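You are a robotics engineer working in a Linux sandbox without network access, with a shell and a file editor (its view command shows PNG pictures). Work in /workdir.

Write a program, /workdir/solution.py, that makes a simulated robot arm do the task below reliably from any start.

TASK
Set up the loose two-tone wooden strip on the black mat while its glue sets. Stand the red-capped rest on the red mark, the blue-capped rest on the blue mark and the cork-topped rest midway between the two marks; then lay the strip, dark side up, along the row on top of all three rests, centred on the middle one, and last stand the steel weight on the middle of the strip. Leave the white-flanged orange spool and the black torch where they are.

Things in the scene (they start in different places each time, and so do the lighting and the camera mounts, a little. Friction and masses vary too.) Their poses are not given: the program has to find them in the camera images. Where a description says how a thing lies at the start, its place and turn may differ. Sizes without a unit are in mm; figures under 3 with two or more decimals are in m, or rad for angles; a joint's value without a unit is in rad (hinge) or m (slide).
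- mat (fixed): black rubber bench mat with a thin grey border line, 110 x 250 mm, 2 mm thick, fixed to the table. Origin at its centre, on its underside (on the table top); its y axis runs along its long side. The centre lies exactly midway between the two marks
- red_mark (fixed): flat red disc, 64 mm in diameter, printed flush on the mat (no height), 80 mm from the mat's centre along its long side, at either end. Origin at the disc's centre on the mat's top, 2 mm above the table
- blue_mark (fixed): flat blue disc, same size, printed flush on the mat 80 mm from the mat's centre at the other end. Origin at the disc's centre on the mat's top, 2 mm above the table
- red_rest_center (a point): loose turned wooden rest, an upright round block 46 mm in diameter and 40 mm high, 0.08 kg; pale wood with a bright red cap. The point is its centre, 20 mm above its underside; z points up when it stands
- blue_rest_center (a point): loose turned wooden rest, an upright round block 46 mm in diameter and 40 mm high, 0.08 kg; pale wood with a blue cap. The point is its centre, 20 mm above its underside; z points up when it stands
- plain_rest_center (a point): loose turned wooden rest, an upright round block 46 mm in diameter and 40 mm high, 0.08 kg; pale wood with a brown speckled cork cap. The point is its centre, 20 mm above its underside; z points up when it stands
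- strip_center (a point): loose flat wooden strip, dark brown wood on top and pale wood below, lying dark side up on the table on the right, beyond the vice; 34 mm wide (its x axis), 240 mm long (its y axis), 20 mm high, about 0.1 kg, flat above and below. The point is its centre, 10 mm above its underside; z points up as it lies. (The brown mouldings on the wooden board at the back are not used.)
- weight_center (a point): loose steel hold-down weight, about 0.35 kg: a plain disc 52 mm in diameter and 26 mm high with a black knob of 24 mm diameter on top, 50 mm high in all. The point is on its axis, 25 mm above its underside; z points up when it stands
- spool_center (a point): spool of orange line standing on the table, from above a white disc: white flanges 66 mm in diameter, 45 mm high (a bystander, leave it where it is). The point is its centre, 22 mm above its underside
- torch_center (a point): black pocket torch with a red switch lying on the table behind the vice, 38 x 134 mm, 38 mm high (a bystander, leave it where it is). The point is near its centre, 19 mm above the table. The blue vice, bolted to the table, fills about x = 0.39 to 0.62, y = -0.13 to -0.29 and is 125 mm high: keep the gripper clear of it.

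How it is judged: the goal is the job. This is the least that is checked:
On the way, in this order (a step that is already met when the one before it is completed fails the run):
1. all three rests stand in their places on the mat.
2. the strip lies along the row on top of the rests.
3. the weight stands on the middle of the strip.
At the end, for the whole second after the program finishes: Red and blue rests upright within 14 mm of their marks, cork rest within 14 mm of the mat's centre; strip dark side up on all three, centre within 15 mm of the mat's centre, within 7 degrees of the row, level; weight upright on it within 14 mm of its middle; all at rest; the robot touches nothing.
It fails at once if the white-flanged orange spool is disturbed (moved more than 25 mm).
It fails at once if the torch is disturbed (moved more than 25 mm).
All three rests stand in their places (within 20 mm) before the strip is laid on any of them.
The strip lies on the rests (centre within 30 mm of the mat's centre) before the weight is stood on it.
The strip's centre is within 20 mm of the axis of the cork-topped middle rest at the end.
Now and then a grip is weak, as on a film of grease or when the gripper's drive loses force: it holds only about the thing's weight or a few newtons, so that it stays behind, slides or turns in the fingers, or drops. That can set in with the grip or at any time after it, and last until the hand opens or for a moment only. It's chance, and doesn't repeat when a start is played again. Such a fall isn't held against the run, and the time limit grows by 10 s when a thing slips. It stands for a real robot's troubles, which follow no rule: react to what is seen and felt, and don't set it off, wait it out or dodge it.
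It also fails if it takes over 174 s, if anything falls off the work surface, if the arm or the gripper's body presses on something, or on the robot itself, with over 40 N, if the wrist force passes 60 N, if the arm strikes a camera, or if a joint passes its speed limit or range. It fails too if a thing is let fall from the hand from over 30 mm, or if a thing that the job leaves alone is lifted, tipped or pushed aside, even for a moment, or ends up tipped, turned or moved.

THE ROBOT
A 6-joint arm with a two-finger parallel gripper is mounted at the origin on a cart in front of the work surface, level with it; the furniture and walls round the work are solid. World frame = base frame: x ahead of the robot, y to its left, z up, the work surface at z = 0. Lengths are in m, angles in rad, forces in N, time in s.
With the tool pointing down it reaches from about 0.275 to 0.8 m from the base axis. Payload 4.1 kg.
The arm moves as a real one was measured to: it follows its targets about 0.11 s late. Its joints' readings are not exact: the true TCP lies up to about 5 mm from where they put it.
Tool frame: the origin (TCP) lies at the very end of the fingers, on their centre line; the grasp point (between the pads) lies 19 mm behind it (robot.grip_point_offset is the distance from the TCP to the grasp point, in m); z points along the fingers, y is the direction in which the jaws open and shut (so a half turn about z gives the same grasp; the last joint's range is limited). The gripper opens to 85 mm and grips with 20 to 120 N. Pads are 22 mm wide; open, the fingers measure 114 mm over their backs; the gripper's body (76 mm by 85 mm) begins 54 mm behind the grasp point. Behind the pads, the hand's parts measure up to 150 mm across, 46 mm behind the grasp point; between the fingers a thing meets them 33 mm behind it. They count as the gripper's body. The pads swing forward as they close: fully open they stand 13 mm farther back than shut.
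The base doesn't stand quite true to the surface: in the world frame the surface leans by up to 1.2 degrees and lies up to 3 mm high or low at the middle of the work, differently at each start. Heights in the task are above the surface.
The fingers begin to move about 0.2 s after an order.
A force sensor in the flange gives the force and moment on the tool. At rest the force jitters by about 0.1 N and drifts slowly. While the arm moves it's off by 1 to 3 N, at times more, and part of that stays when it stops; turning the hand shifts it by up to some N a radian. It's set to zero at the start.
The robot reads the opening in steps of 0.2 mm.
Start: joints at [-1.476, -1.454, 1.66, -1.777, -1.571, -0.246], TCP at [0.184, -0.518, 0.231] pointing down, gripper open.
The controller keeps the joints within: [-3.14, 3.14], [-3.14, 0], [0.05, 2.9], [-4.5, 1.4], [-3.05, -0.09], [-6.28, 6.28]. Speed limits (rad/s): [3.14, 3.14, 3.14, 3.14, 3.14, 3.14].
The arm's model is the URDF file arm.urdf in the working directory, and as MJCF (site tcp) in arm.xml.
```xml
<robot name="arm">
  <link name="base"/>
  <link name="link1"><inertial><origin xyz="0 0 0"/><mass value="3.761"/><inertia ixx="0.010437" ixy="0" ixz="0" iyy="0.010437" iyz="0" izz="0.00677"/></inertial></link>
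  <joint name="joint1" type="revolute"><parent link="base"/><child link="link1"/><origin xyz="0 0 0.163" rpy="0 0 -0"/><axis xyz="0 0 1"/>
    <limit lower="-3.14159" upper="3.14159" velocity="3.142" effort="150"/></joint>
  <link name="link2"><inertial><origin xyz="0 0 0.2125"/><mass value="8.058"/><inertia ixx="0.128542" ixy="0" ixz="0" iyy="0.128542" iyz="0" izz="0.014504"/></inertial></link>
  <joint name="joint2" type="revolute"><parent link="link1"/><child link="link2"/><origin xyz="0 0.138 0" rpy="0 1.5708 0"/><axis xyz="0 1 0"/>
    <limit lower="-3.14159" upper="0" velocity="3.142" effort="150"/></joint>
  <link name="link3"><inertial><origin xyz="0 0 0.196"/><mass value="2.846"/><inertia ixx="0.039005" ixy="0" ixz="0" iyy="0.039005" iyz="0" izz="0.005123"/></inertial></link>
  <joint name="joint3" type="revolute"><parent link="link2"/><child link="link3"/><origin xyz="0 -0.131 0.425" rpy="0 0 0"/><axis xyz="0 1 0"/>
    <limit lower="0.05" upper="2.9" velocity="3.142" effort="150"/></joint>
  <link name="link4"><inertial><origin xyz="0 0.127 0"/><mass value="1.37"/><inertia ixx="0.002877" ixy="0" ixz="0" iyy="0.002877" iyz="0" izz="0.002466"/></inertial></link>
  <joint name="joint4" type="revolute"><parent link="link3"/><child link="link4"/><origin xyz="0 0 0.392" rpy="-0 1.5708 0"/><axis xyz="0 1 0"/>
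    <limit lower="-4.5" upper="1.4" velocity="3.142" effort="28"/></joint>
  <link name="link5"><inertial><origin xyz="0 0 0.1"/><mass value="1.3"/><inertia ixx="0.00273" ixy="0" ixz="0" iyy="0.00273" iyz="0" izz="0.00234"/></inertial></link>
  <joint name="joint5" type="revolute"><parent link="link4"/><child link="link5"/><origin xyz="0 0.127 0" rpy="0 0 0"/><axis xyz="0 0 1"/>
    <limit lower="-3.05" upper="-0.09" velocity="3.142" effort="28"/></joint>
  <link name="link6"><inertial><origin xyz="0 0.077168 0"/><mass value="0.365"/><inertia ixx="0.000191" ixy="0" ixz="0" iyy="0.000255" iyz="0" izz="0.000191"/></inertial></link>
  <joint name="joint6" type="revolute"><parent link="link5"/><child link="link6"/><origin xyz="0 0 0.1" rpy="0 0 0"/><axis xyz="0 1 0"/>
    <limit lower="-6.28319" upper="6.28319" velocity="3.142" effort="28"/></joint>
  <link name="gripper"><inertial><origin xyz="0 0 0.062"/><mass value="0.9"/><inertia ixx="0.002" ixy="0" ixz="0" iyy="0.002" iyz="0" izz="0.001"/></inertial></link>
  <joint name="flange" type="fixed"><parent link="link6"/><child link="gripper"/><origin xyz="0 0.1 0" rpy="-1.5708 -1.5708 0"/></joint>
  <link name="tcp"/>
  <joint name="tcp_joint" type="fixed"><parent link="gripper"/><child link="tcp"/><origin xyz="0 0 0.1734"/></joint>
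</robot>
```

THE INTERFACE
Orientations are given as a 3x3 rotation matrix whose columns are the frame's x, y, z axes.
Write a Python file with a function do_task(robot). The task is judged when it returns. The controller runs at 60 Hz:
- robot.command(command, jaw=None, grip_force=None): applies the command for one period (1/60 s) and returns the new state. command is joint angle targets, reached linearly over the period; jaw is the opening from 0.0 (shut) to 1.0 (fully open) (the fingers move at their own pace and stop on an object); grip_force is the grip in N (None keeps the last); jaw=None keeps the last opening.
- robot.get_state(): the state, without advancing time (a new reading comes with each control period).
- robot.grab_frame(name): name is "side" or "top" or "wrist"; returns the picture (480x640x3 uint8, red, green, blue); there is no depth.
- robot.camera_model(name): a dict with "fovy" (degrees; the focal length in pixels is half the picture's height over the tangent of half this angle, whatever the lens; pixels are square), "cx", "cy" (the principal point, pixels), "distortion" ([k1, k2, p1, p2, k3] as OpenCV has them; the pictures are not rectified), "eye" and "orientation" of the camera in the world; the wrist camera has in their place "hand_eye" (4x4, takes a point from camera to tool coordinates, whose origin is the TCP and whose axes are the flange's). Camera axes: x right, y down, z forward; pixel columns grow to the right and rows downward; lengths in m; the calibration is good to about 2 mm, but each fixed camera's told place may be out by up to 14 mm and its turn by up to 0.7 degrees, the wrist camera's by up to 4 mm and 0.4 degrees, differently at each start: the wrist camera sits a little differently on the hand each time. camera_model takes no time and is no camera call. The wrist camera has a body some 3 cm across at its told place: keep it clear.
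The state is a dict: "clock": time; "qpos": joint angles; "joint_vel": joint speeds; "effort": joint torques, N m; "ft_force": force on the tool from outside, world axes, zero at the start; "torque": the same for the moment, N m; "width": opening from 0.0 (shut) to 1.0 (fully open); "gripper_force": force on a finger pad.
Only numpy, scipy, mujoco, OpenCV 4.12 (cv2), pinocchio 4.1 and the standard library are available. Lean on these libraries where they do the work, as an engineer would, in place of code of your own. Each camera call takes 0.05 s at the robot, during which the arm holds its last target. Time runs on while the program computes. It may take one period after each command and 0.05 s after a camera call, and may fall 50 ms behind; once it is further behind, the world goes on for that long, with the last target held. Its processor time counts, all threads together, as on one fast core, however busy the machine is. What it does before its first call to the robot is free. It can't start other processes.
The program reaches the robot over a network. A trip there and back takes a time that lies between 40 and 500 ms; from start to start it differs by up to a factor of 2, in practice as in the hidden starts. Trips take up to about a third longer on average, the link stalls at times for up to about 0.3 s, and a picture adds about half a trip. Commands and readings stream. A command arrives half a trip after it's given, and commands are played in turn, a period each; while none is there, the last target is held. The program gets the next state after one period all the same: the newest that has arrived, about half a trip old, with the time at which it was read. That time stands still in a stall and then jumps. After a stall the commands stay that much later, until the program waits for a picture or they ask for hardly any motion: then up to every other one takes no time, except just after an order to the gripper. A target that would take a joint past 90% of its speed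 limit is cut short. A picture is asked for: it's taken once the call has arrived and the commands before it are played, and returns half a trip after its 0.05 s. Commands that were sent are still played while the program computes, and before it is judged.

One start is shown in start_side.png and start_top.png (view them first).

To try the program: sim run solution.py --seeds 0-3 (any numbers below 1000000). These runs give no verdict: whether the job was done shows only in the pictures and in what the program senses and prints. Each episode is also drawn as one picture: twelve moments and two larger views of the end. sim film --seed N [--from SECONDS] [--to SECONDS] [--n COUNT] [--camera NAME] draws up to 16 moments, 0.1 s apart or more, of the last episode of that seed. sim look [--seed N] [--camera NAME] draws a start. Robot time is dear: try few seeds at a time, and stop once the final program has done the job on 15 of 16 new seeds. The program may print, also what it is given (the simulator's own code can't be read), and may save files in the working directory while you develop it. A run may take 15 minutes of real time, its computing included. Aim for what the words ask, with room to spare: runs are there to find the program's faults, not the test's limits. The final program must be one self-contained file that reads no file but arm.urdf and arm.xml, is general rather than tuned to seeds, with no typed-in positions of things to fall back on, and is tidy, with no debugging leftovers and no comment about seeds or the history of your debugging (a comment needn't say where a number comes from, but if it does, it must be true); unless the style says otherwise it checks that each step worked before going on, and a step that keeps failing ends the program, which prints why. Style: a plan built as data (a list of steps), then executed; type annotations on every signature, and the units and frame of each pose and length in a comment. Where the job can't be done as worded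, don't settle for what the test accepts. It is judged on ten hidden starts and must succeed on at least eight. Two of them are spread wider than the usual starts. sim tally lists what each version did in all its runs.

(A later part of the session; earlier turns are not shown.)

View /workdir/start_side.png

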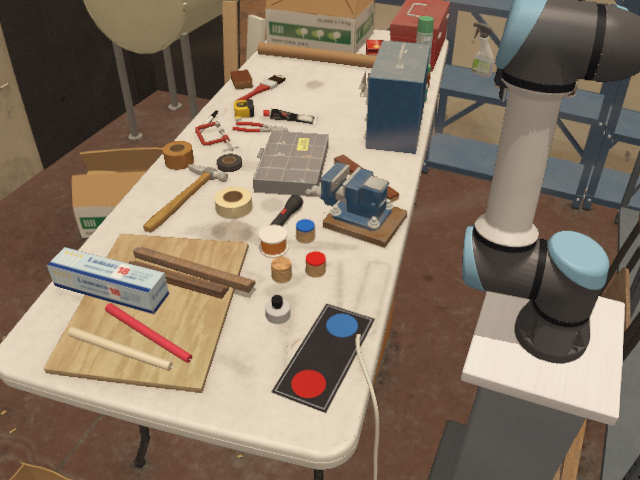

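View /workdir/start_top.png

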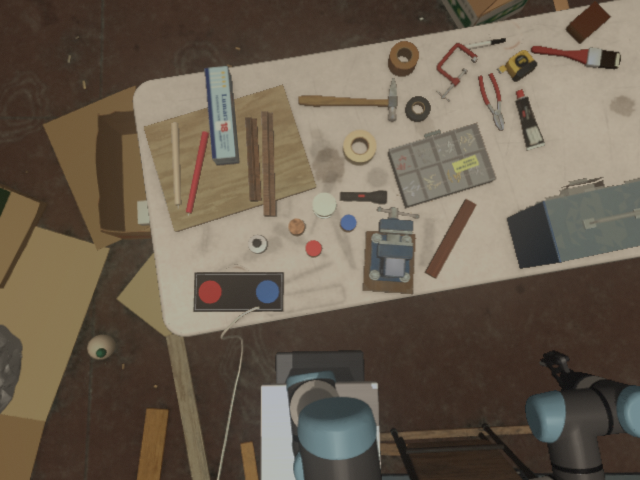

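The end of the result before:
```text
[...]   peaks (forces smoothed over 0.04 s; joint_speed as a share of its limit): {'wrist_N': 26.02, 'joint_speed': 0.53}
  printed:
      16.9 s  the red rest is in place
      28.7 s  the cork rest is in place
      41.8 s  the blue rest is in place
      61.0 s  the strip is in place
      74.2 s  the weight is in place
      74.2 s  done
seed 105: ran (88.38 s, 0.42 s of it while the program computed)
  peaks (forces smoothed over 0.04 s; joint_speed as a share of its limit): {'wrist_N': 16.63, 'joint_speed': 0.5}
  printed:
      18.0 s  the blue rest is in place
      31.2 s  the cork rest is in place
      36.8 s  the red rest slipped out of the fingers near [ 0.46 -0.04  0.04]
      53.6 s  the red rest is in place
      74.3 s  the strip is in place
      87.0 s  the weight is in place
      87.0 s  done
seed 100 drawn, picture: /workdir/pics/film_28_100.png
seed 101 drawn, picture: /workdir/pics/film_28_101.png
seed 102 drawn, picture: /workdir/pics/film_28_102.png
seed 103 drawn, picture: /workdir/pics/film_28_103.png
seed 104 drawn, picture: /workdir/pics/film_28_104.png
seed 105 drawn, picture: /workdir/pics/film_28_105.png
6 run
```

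```bash
cd /workdir; cat > dev/ends.py <<'E'
import sys,glob,cv2,numpy as np
I=[]
for s in sys.argv[1:]:
    f=max(glob.glob(f'pics/film_*_{s}.png'),key=lambda p:int(p.split('_')[1])); im=cv2.imread(f)
    t=np.hstack([cv2.resize(im[675:,:600],(400,300)),im[735:1035,700:1100],cv2.resize(im[510:660,980:1130],(150,300))[:, :0]]); I.append(cv2.putText(np.hstack([t,cv2.resize(im[540:675,990:1060],(156,300))]),s,(5,290),0,.8,(0,255,0),2))
if len(I)%2: I.append(I[0]*0)
cv2.imwrite('m.png',np.vstack([np.hstack(I[k:k+2]) for k in range(0,len(I),2)]))
E
python dev/ends.py 100 101 102 103 104 105
```

View /workdir/m.png

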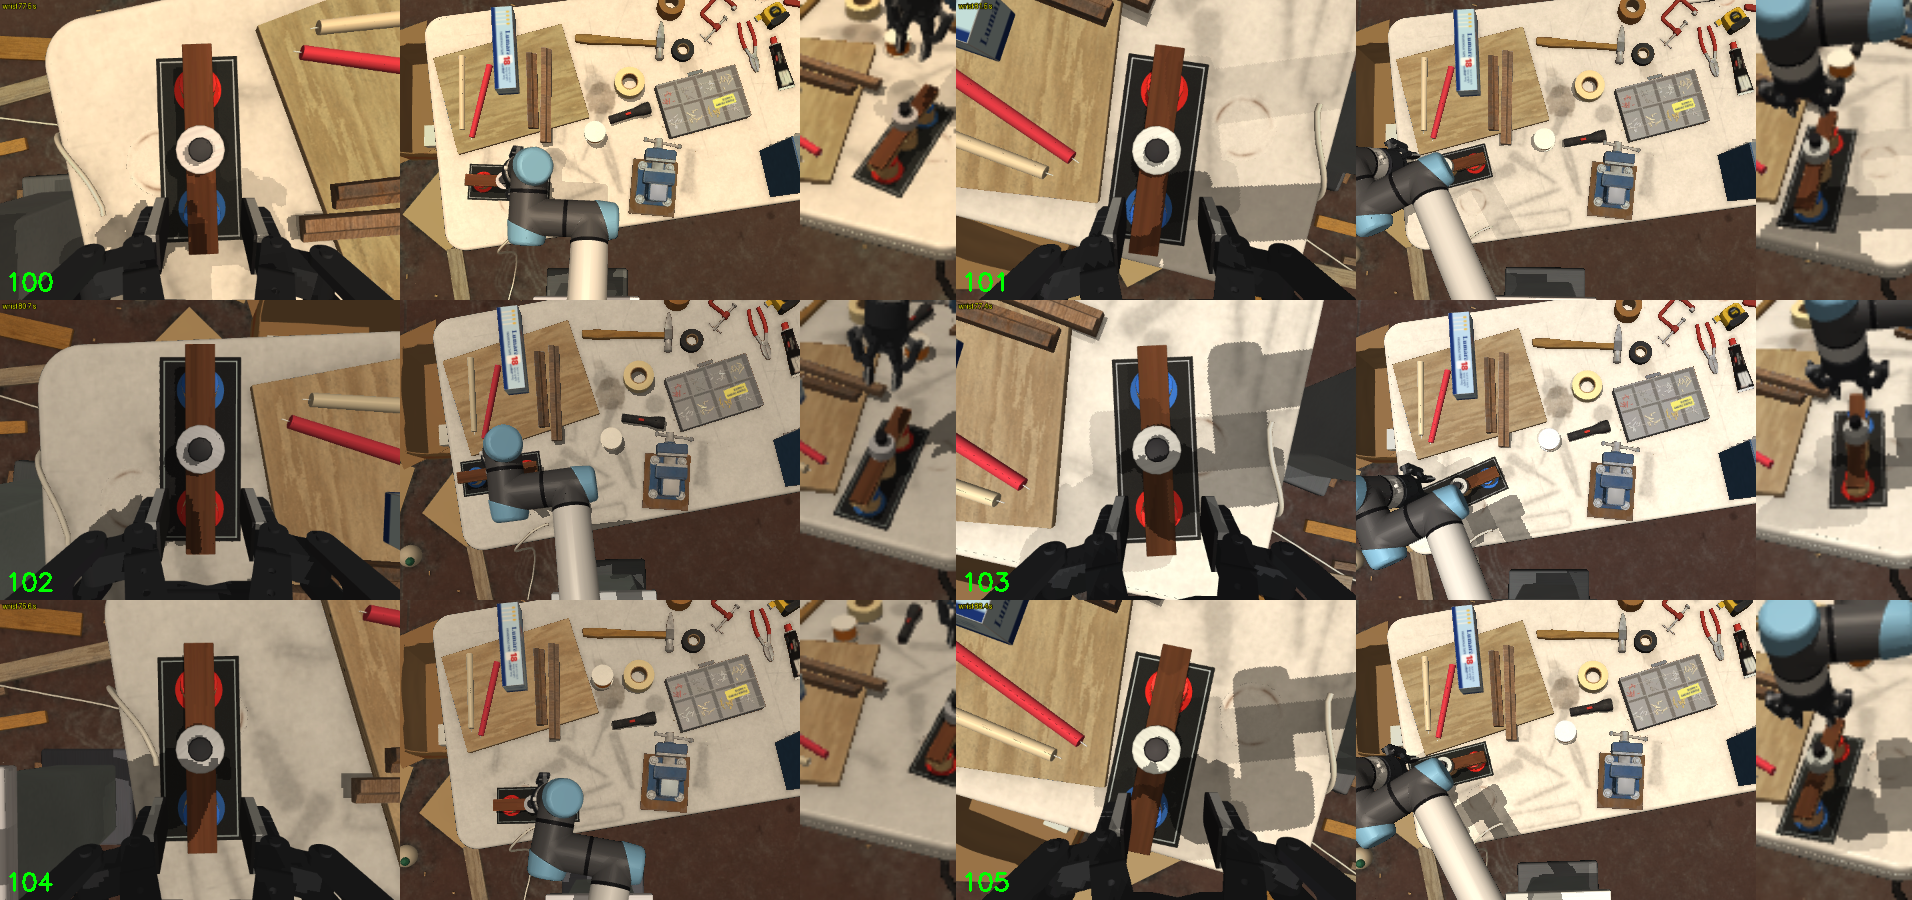

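```bash
cd /workdir; python - <<'E'
import ast,re
s=open('solution.py').read(); t=ast.parse(s)
for n in ast.walk(t):
    if isinstance(n,ast.FunctionDef):
        if n.returns is None or any(a.annotation is None and a.arg!='self' for a in n.args.args): print('unannotated',n.name)
names=[n.name for n in ast.walk(t) if isinstance(n,(ast.FunctionDef,ast.ClassDef))]+re.findall(r'^([A-Z_]+) =',s,re.M)+['field','replace','Literal','cKDTree','Callable']
print('unused',[n for n in names if len(re.findall(r'\b'+n+r'\b',s))<2]); print(re.findall(r'(?i)seed|debug|DBG',s))
E
sed -n '/^def choose_route/,/def possible_heights/p' solution.py
```

```bash
cd /workdir; sim run solution.py --seeds 106-110; python dev/ends.py 106 107 108 109 110
```

View /workdir/m.png

```text
unused ['do_task']
[]
def choose_route(scene: Scene, thing: Thing, start: Array, goal: Array) -> tuple[Array, float]:
    """A bow (m, world) that keeps a load from passing over others, and how high (m) its underside must go."""
    obstacles = scene.obstacles(thing)
    extent = thing.length / 2  # m
    hazards = [(1.0, cKDTree(obstacles[obstacles[:, 2] < VICE_HEIGHT - 0.03, :2])),
               (3.0, cKDTree(scene.corrected(scene.bystanders)[:, :2])),
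               (2.0, cKDTree(scene.corrected(scene.off_table[::3])[:, :2]))]  # how bad it is to drop on each
    share = np.linspace(0, 1, 30)[:, None]
    across = heading(bearing(goal - start) + np.pi / 2)
    span = float(np.linalg.norm((goal - start)[:2]))

    def path(bow: float) -> Array:
        return (start + share * (goal - start) + 4 * share * (1 - share) * bow * across)[:, :2]

    def cost(bow: float) -> float:
        crowding = sum(harm * np.clip(1 - tree.query(path(bow))[0] / (extent + 0.04), 0, 1) ** 2
                       for harm, tree in hazards)
        return float(crowding.mean() + crowding.max() / 5 + 0.4 * abs(bow))

    best = min(np.linspace(-0.4, 0.4, 17) * min(span, 0.3), key=cost)
    gaps = cKDTree(path(best)).query(obstacles[:, :2])[0]
    # The load and the fingers need this much room (m), less where they only move away from a neighbour.
    at_start = np.linalg.norm((obstacles - start)[:, :2], axis=1)
    sweep = np.clip(at_start - 0.002, 0.040, 0.052) if thing.is_round else extent + 0.015
    tops = obstacles[gaps < sweep, 2]
    margin = thing.grip_depth + 0.004 + 0.1 * extent  # m; a slipping load hangs lower and askew
    return best * across, float(tops.max(initial=-np.inf)) + margin


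# ---------------------------------------------------------------- the job

GRIP_FORCE = 30.0  # N
FINGER_ROOM = 0.009  # m, between each pad and a thing before it is gripped
HOVER = 0.030  # m, of a load's underside above its seat; more than it can slide in the fingers
CARRY_SPEED = 0.3  # m/s; slow enough that a load that falls is not bowled over by its own speed
SLIP_GAP = 0.006  # m, by which the pads close once the load has left them
PLACE_TOLERANCE = 0.007  # m
ROW_TOLERANCE = np.radians(3)  # rad
ATTEMPTS = 5  # for each step


@dataclass(frozen=True)
class Step:
    """Put a thing on the row."""
    thing: Thing
    along: float  # m, from the mat's centre towards the red mark
    level: float  # m, of its underside above the mat's top


def make_plan(scene: Scene) -> list[Step]:
    """The steps in order.  The row is filled from the end farther from the loose rests."""
    rests = [Step(RED_REST, MARKS[RED_REST], 0.0), Step(CORK_REST, 0.0, 0.0), Step(BLUE_REST, MARKS[BLUE_REST], 0.0)]
    supply = np.mean([scene.expected(thing).top for thing in RESTS], axis=0)  # m, world
    if heading(scene.mat.yaw) @ (supply - scene.mat.top) > 0:
        rests.reverse()
    return [*rests, Step(STRIP, 0.0, CORK_REST.height), Step(WEIGHT, 0.0, CORK_REST.height + STRIP.height)]


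class Job:
    """Surveys the table and carries out a plan, checking each step."""

    def __init__(self, robot: Any) -> None:
        self.arm = Arm(robot)
        self.home = Move(self.arm.pose[:3], self.arm.pose[3])  # out of the overhead camera's way
        self.calibrated = self.arm.calibrate_mount()
        self.scene = Scene(self.arm.overhead_view())
        self.first_places: dict[Thing, Sighting] = {}

    def say(self, text: str) -> None:
        """Print a line with the time."""
        print(f"{self.arm.state['clock']:6.1f} s  {text}")

    # ---- looking

    def travel(self, move: Move) -> None:
        """Take the empty hand to a pose, passing above everything on the way."""
        here, yaw, tilt = self.arm.pose[:3], self.arm.pose[3], self.arm.pose[4]
        near_vice = min(here[1], move.to[1]) < VICE_HIGH[1] + 0.03
        safe = self.scene.table_height(here) + VICE_HEIGHT + (0.04 if near_vice else 0.005)  # m, world z
        middle = (here + move.to) / 2
        cramped = max(0.40 - np.hypot(middle[0], middle[1]), 0.0)  # m; long legs swing wide of the base
        bow = heading(bearing(middle)) * cramped * (np.linalg.norm(move.to - here) > 0.3)
        legs = [replace(move, to=move.to + UP * max(safe - move.to[2], 0.0), bow=bow)]
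        if here[2] < safe - 0.005:
            legs.insert(0, Move(here + UP * (safe - here[2]), yaw, tilt))
        if move.to[2] < safe:
            legs.append(move)
        self.arm.follow(legs)

    def look_down(self, point: Array, distance: float, yaw: float) -> View:
        """A wrist picture from `distance` (m) straight above a world point (m)."""
        self.travel(self.arm.camera_over(point + UP * distance, yaw))
        return self.arm.wrist_view()

    def measure_mat(self) -> None:
        """Measure the mat's place, turn and height from its two marks."""
        rough = self.scene.mat
        outline = np.vstack([arc(MARK_RADIUS) + [side * MARK_OFFSET, 0, 0, 0, 0, 0] for side in (-1, 1)])
        grid = plane_grid(rough.top - 0.17, rough.top + 0.17, rough.top[2], CELL)
        yaw = nearest_half_turn(rough.yaw + np.pi / 2, bearing(rough.top))
        for distance in (0.33, 0.40):
            self.travel(self.arm.camera_over(rough.top + UP * distance, yaw))
            self.calibrated = self.calibrated or self.arm.calibrate_mount()
            view = self.arm.wrist_view()
            found = find_mat(view, grid, CELL)
            if found is None:
                continue
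            fit = fit_outline(view, outline, found.top, found.axes, [0.005, 0.005, 0.01, 0, 0, 0.05], 0.1, (12, 6, 2.5))
            if fit.support > 0.5:
                self.scene.corrections.append((rough.top, fit.origin - rough.top))
                self.scene.table_points += [fit.origin - UP * MAT_THICKNESS] * 3  # counts more than a rest
                self.scene.mat = Sighting(fit.origin, fit.yaw, source="wrist")
                return
        raise GiveUp("the wrist camera cannot measure the mat's marks")

    def grasp_yaw(self, thing: Thing, place: Sighting) -> float:
        """The tool's yaw (rad, world) for taking or leaving a thing at a place."""
        return choose_yaw(self.scene.obstacles(thing), place.top - UP * thing.grip_depth,
                          thing.grip_width + 2 * FINGER_ROOM, None if thing.is_round else place.yaw, self.arm.pose[3])

    def possible_heights(self, thing: Thing, guess: Sighting) -> list[float]:
```

```text
seed 106: ran (92.23 s, 0.76 s of it while the program computed)
  peaks (forces smoothed over 0.04 s; joint_speed as a share of its limit): {'wrist_N': 18.47, 'joint_speed': 0.64}
  printed:
      21.0 s  the blue rest is in place
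      35.5 s  the cork rest is in place
      48.4 s  the red rest is in place
      69.8 s  the strip is in place
      74.8 s  the weight slipped out of the fingers near [0.61 0.09 0.05]
      90.9 s  the weight is in place
      90.9 s  done
seed 107: ran (80.03 s, 0.73 s of it while the program computed)
  peaks (forces smoothed over 0.04 s; joint_speed as a share of its limit): {'wrist_N': 17.3, 'joint_speed': 0.62}
  printed:
      16.6 s  the red rest is in place
      32.5 s  the cork rest is in place
      45.1 s  the blue rest is in place
      65.7 s  the strip is in place
      78.7 s  the weight is in place
      78.7 s  done
seed 108: ran (91.56 s, 0.92 s of it while the program computed)
  peaks (forces smoothed over 0.04 s; joint_speed as a share of its limit): {'wrist_N': 24.77, 'joint_speed': 0.61}
  printed:
      17.2 s  the blue rest is in place
      31.0 s  the cork rest is in place
      46.9 s  the red rest is in place
      68.0 s  the strip is in place
      73.0 s  the weight slipped out of the fingers near [ 0.43 -0.01  0.05]
      90.2 s  the weight is in place
      90.2 s  done
seed 109: ran (80.48 s, 0.63 s of it while the program computed)
  peaks (forces smoothed over 0.04 s; joint_speed as a share of its limit): {'wrist_N': 23.84, 'joint_speed': 0.62}
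  printed:
      19.6 s  the red rest is in place
      32.3 s  the cork rest is in place
      45.3 s  the blue rest is in place
      65.8 s  the strip is in place
      79.2 s  the weight is in place
      79.2 s  done
seed 110: ran (77.79 s, 0.51 s of it while the program computed)
  peaks (forces smoothed over 0.04 s; joint_speed as a share of its limit): {'wrist_N': 17.26, 'joint_speed': 0.59}
  printed:
      17.3 s  the red rest is in place
      31.0 s  the cork rest is in place
      44.8 s  the blue rest is in place
      64.7 s  the strip is in place
      76.5 s  the weight is in place
      76.5 s  done
seed 106 drawn, picture: /workdir/pics/film_33_106.png
seed 107 drawn, picture: /workdir/pics/film_33_107.png
seed 108 drawn, picture: /workdir/pics/film_33_108.png
seed 109 drawn, picture: /workdir/pics/film_33_109.png
seed 110 drawn, picture: /workdir/pics/film_33_110.png
5 run
```

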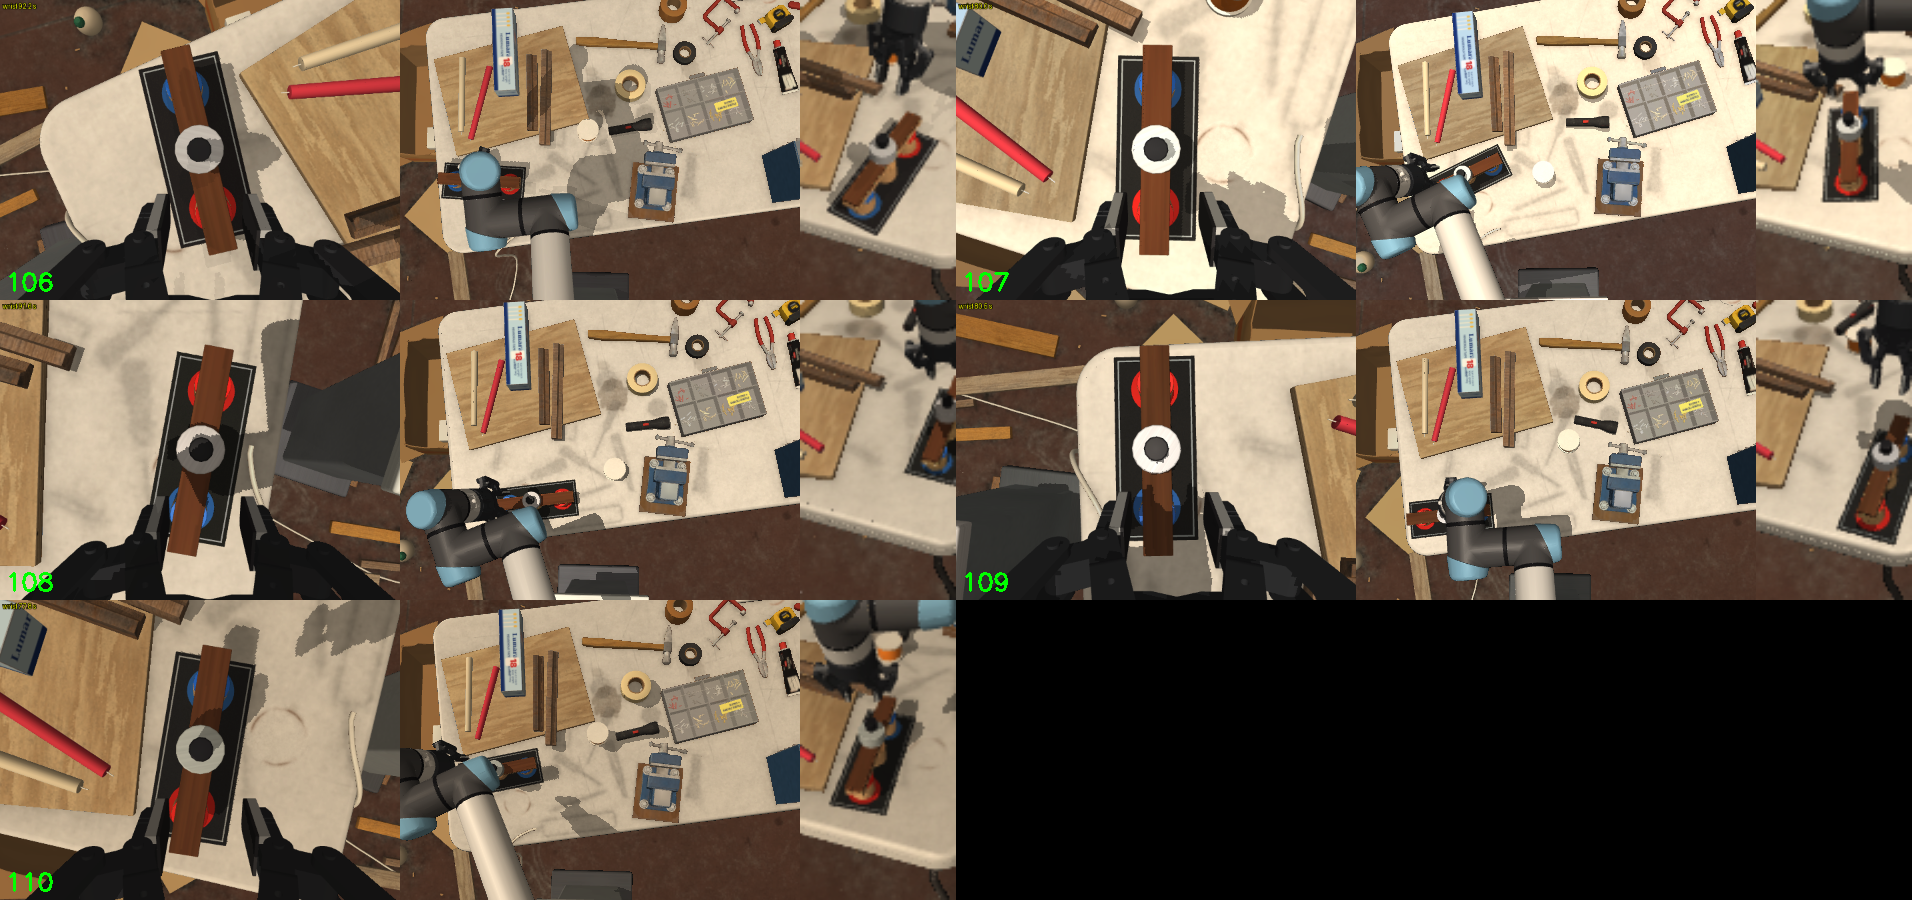

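```bash
cd /workdir; sim run solution.py --seeds 111-115; python dev/ends.py 111 112 113 114 115; sim film --seed 111 --n 2 --camera top; sim tally solution.py
```

View /workdir/m.png

```text
seed 111: ran (75.47 s, 0.82 s of it while the program computed)
  peaks (forces smoothed over 0.04 s; joint_speed as a share of its limit): {'wrist_N': 17.6, 'joint_speed': 0.6}
  printed:
      16.1 s  the red rest is in place
      29.0 s  the cork rest is in place
      41.9 s  the blue rest is in place
      61.2 s  the strip is in place
      74.1 s  the weight is in place
      74.1 s  done
seed 112: ran (83.33 s, 0.8 s of it while the program computed)
  peaks (forces smoothed over 0.04 s; joint_speed as a share of its limit): {'wrist_N': 31.61, 'joint_speed': 0.5}
  printed:
      19.2 s  the red rest is in place
      33.3 s  the cork rest is in place
      47.3 s  the blue rest is in place
      67.6 s  the strip is in place
      82.0 s  the weight is in place
      82.0 s  done
seed 113: ran (95.22 s, 0.92 s of it while the program computed)
  peaks (forces smoothed over 0.04 s; joint_speed as a share of its limit): {'wrist_N': 21.0, 'joint_speed': 0.63}
  printed:
      20.9 s  the blue rest is in place
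      35.6 s  the cork rest is in place
      49.5 s  the red rest is in place
      70.5 s  the strip is in place
      75.7 s  the weight slipped out of the fingers near [0.62 0.03 0.05]
      93.8 s  the weight is in place
      93.8 s  done
seed 114: ran (84.26 s, 0.74 s of it while the program computed)
  peaks (forces smoothed over 0.04 s; joint_speed as a share of its limit): {'wrist_N': 17.0, 'joint_speed': 0.48}
  printed:
      18.8 s  the red rest is in place
      33.3 s  the cork rest is in place
      47.5 s  the blue rest is in place
      69.5 s  the strip is in place
      82.9 s  the weight is in place
      82.9 s  done
seed 115: ran (100.89 s, 0.68 s of it while the program computed)
  peaks (forces smoothed over 0.04 s; joint_speed as a share of its limit): {'wrist_N': 17.26, 'joint_speed': 0.64}
  printed:
       9.2 s  the blue rest slipped out of the fingers near [0.62 0.03 0.04]
      18.1 s  the blue rest slipped out of the fingers near [0.62 0.04 0.04]
      36.6 s  the blue rest is in place
      52.1 s  the cork rest is in place
      65.7 s  the red rest is in place
      86.4 s  the strip is in place
      99.5 s  the weight is in place
      99.5 s  done
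seed 111 drawn, picture: /workdir/pics/film_38_111.png
seed 112 drawn, picture: /workdir/pics/film_38_112.png
seed 113 drawn, picture: /workdir/pics/film_38_113.png
seed 114 drawn, picture: /workdir/pics/film_38_114.png
seed 115 drawn, picture: /workdir/pics/film_38_115.png
5 run
picture: /workdir/pics/part_0_111.png
version 1, dev/p0.py: 1 runs, on seeds 1; peak wrist force 0 N, highest fall 0 mm, largest shift of a thing to be left alone 0 mm
version 2, dev/p1.py: 3 runs, on seeds 20,22,44; peak wrist force 3 N, highest fall 0 mm, largest shift of a thing to be left alone 0 mm
version 3, dev/dbg.py: 1 runs, on seeds 20; peak wrist force 53 N, highest fall 3 mm, largest shift of a thing to be left alone 0 mm
version 4, dev/dbg.py: 1 runs, on seeds 20; peak wrist force 23 N, highest fall 0 mm, largest shift of a thing to be left alone 0 mm
version 5, dev/dbg.py: 6 runs, on seeds 0-5; peak wrist force 52 N, highest fall 5 mm, largest shift of a thing to be left alone 0 mm
version 6, dev/dbg.py: 4 runs, on seeds 3,22,44-45; peak wrist force 29 N, highest fall 0 mm, largest shift of a thing to be left alone 0 mm
version 7, dev/dbgdrop.py: 3 runs, on seeds 7-9; peak wrist force 16 N, highest fall 104 mm, largest shift of a thing to be left alone 0 mm
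version 8, dev/dbgdrop.py: 3 runs, on seeds 7-8,11; peak wrist force 28 N, highest fall 74 mm, largest shift of a thing to be left alone 0 mm
version 9, solution.py as it stands: 16 runs, on seeds 100-115; peak wrist force 32 N, highest fall 0 mm, largest shift of a thing to be left alone 0 mm
```

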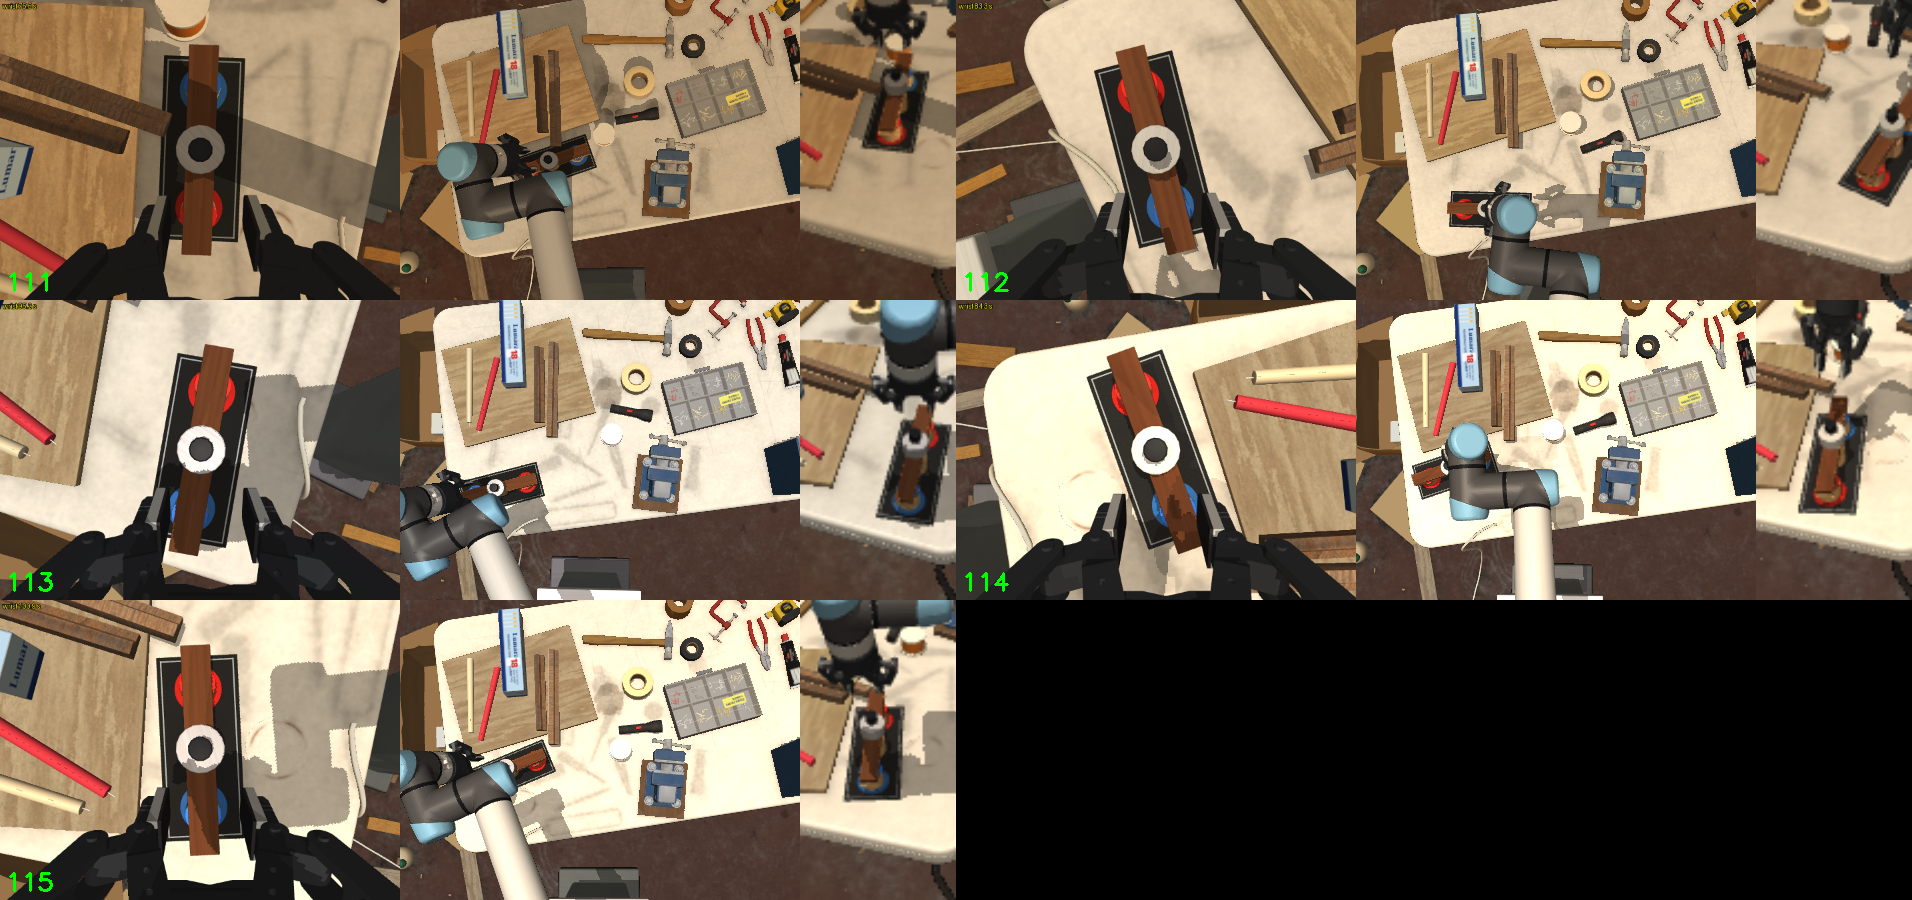

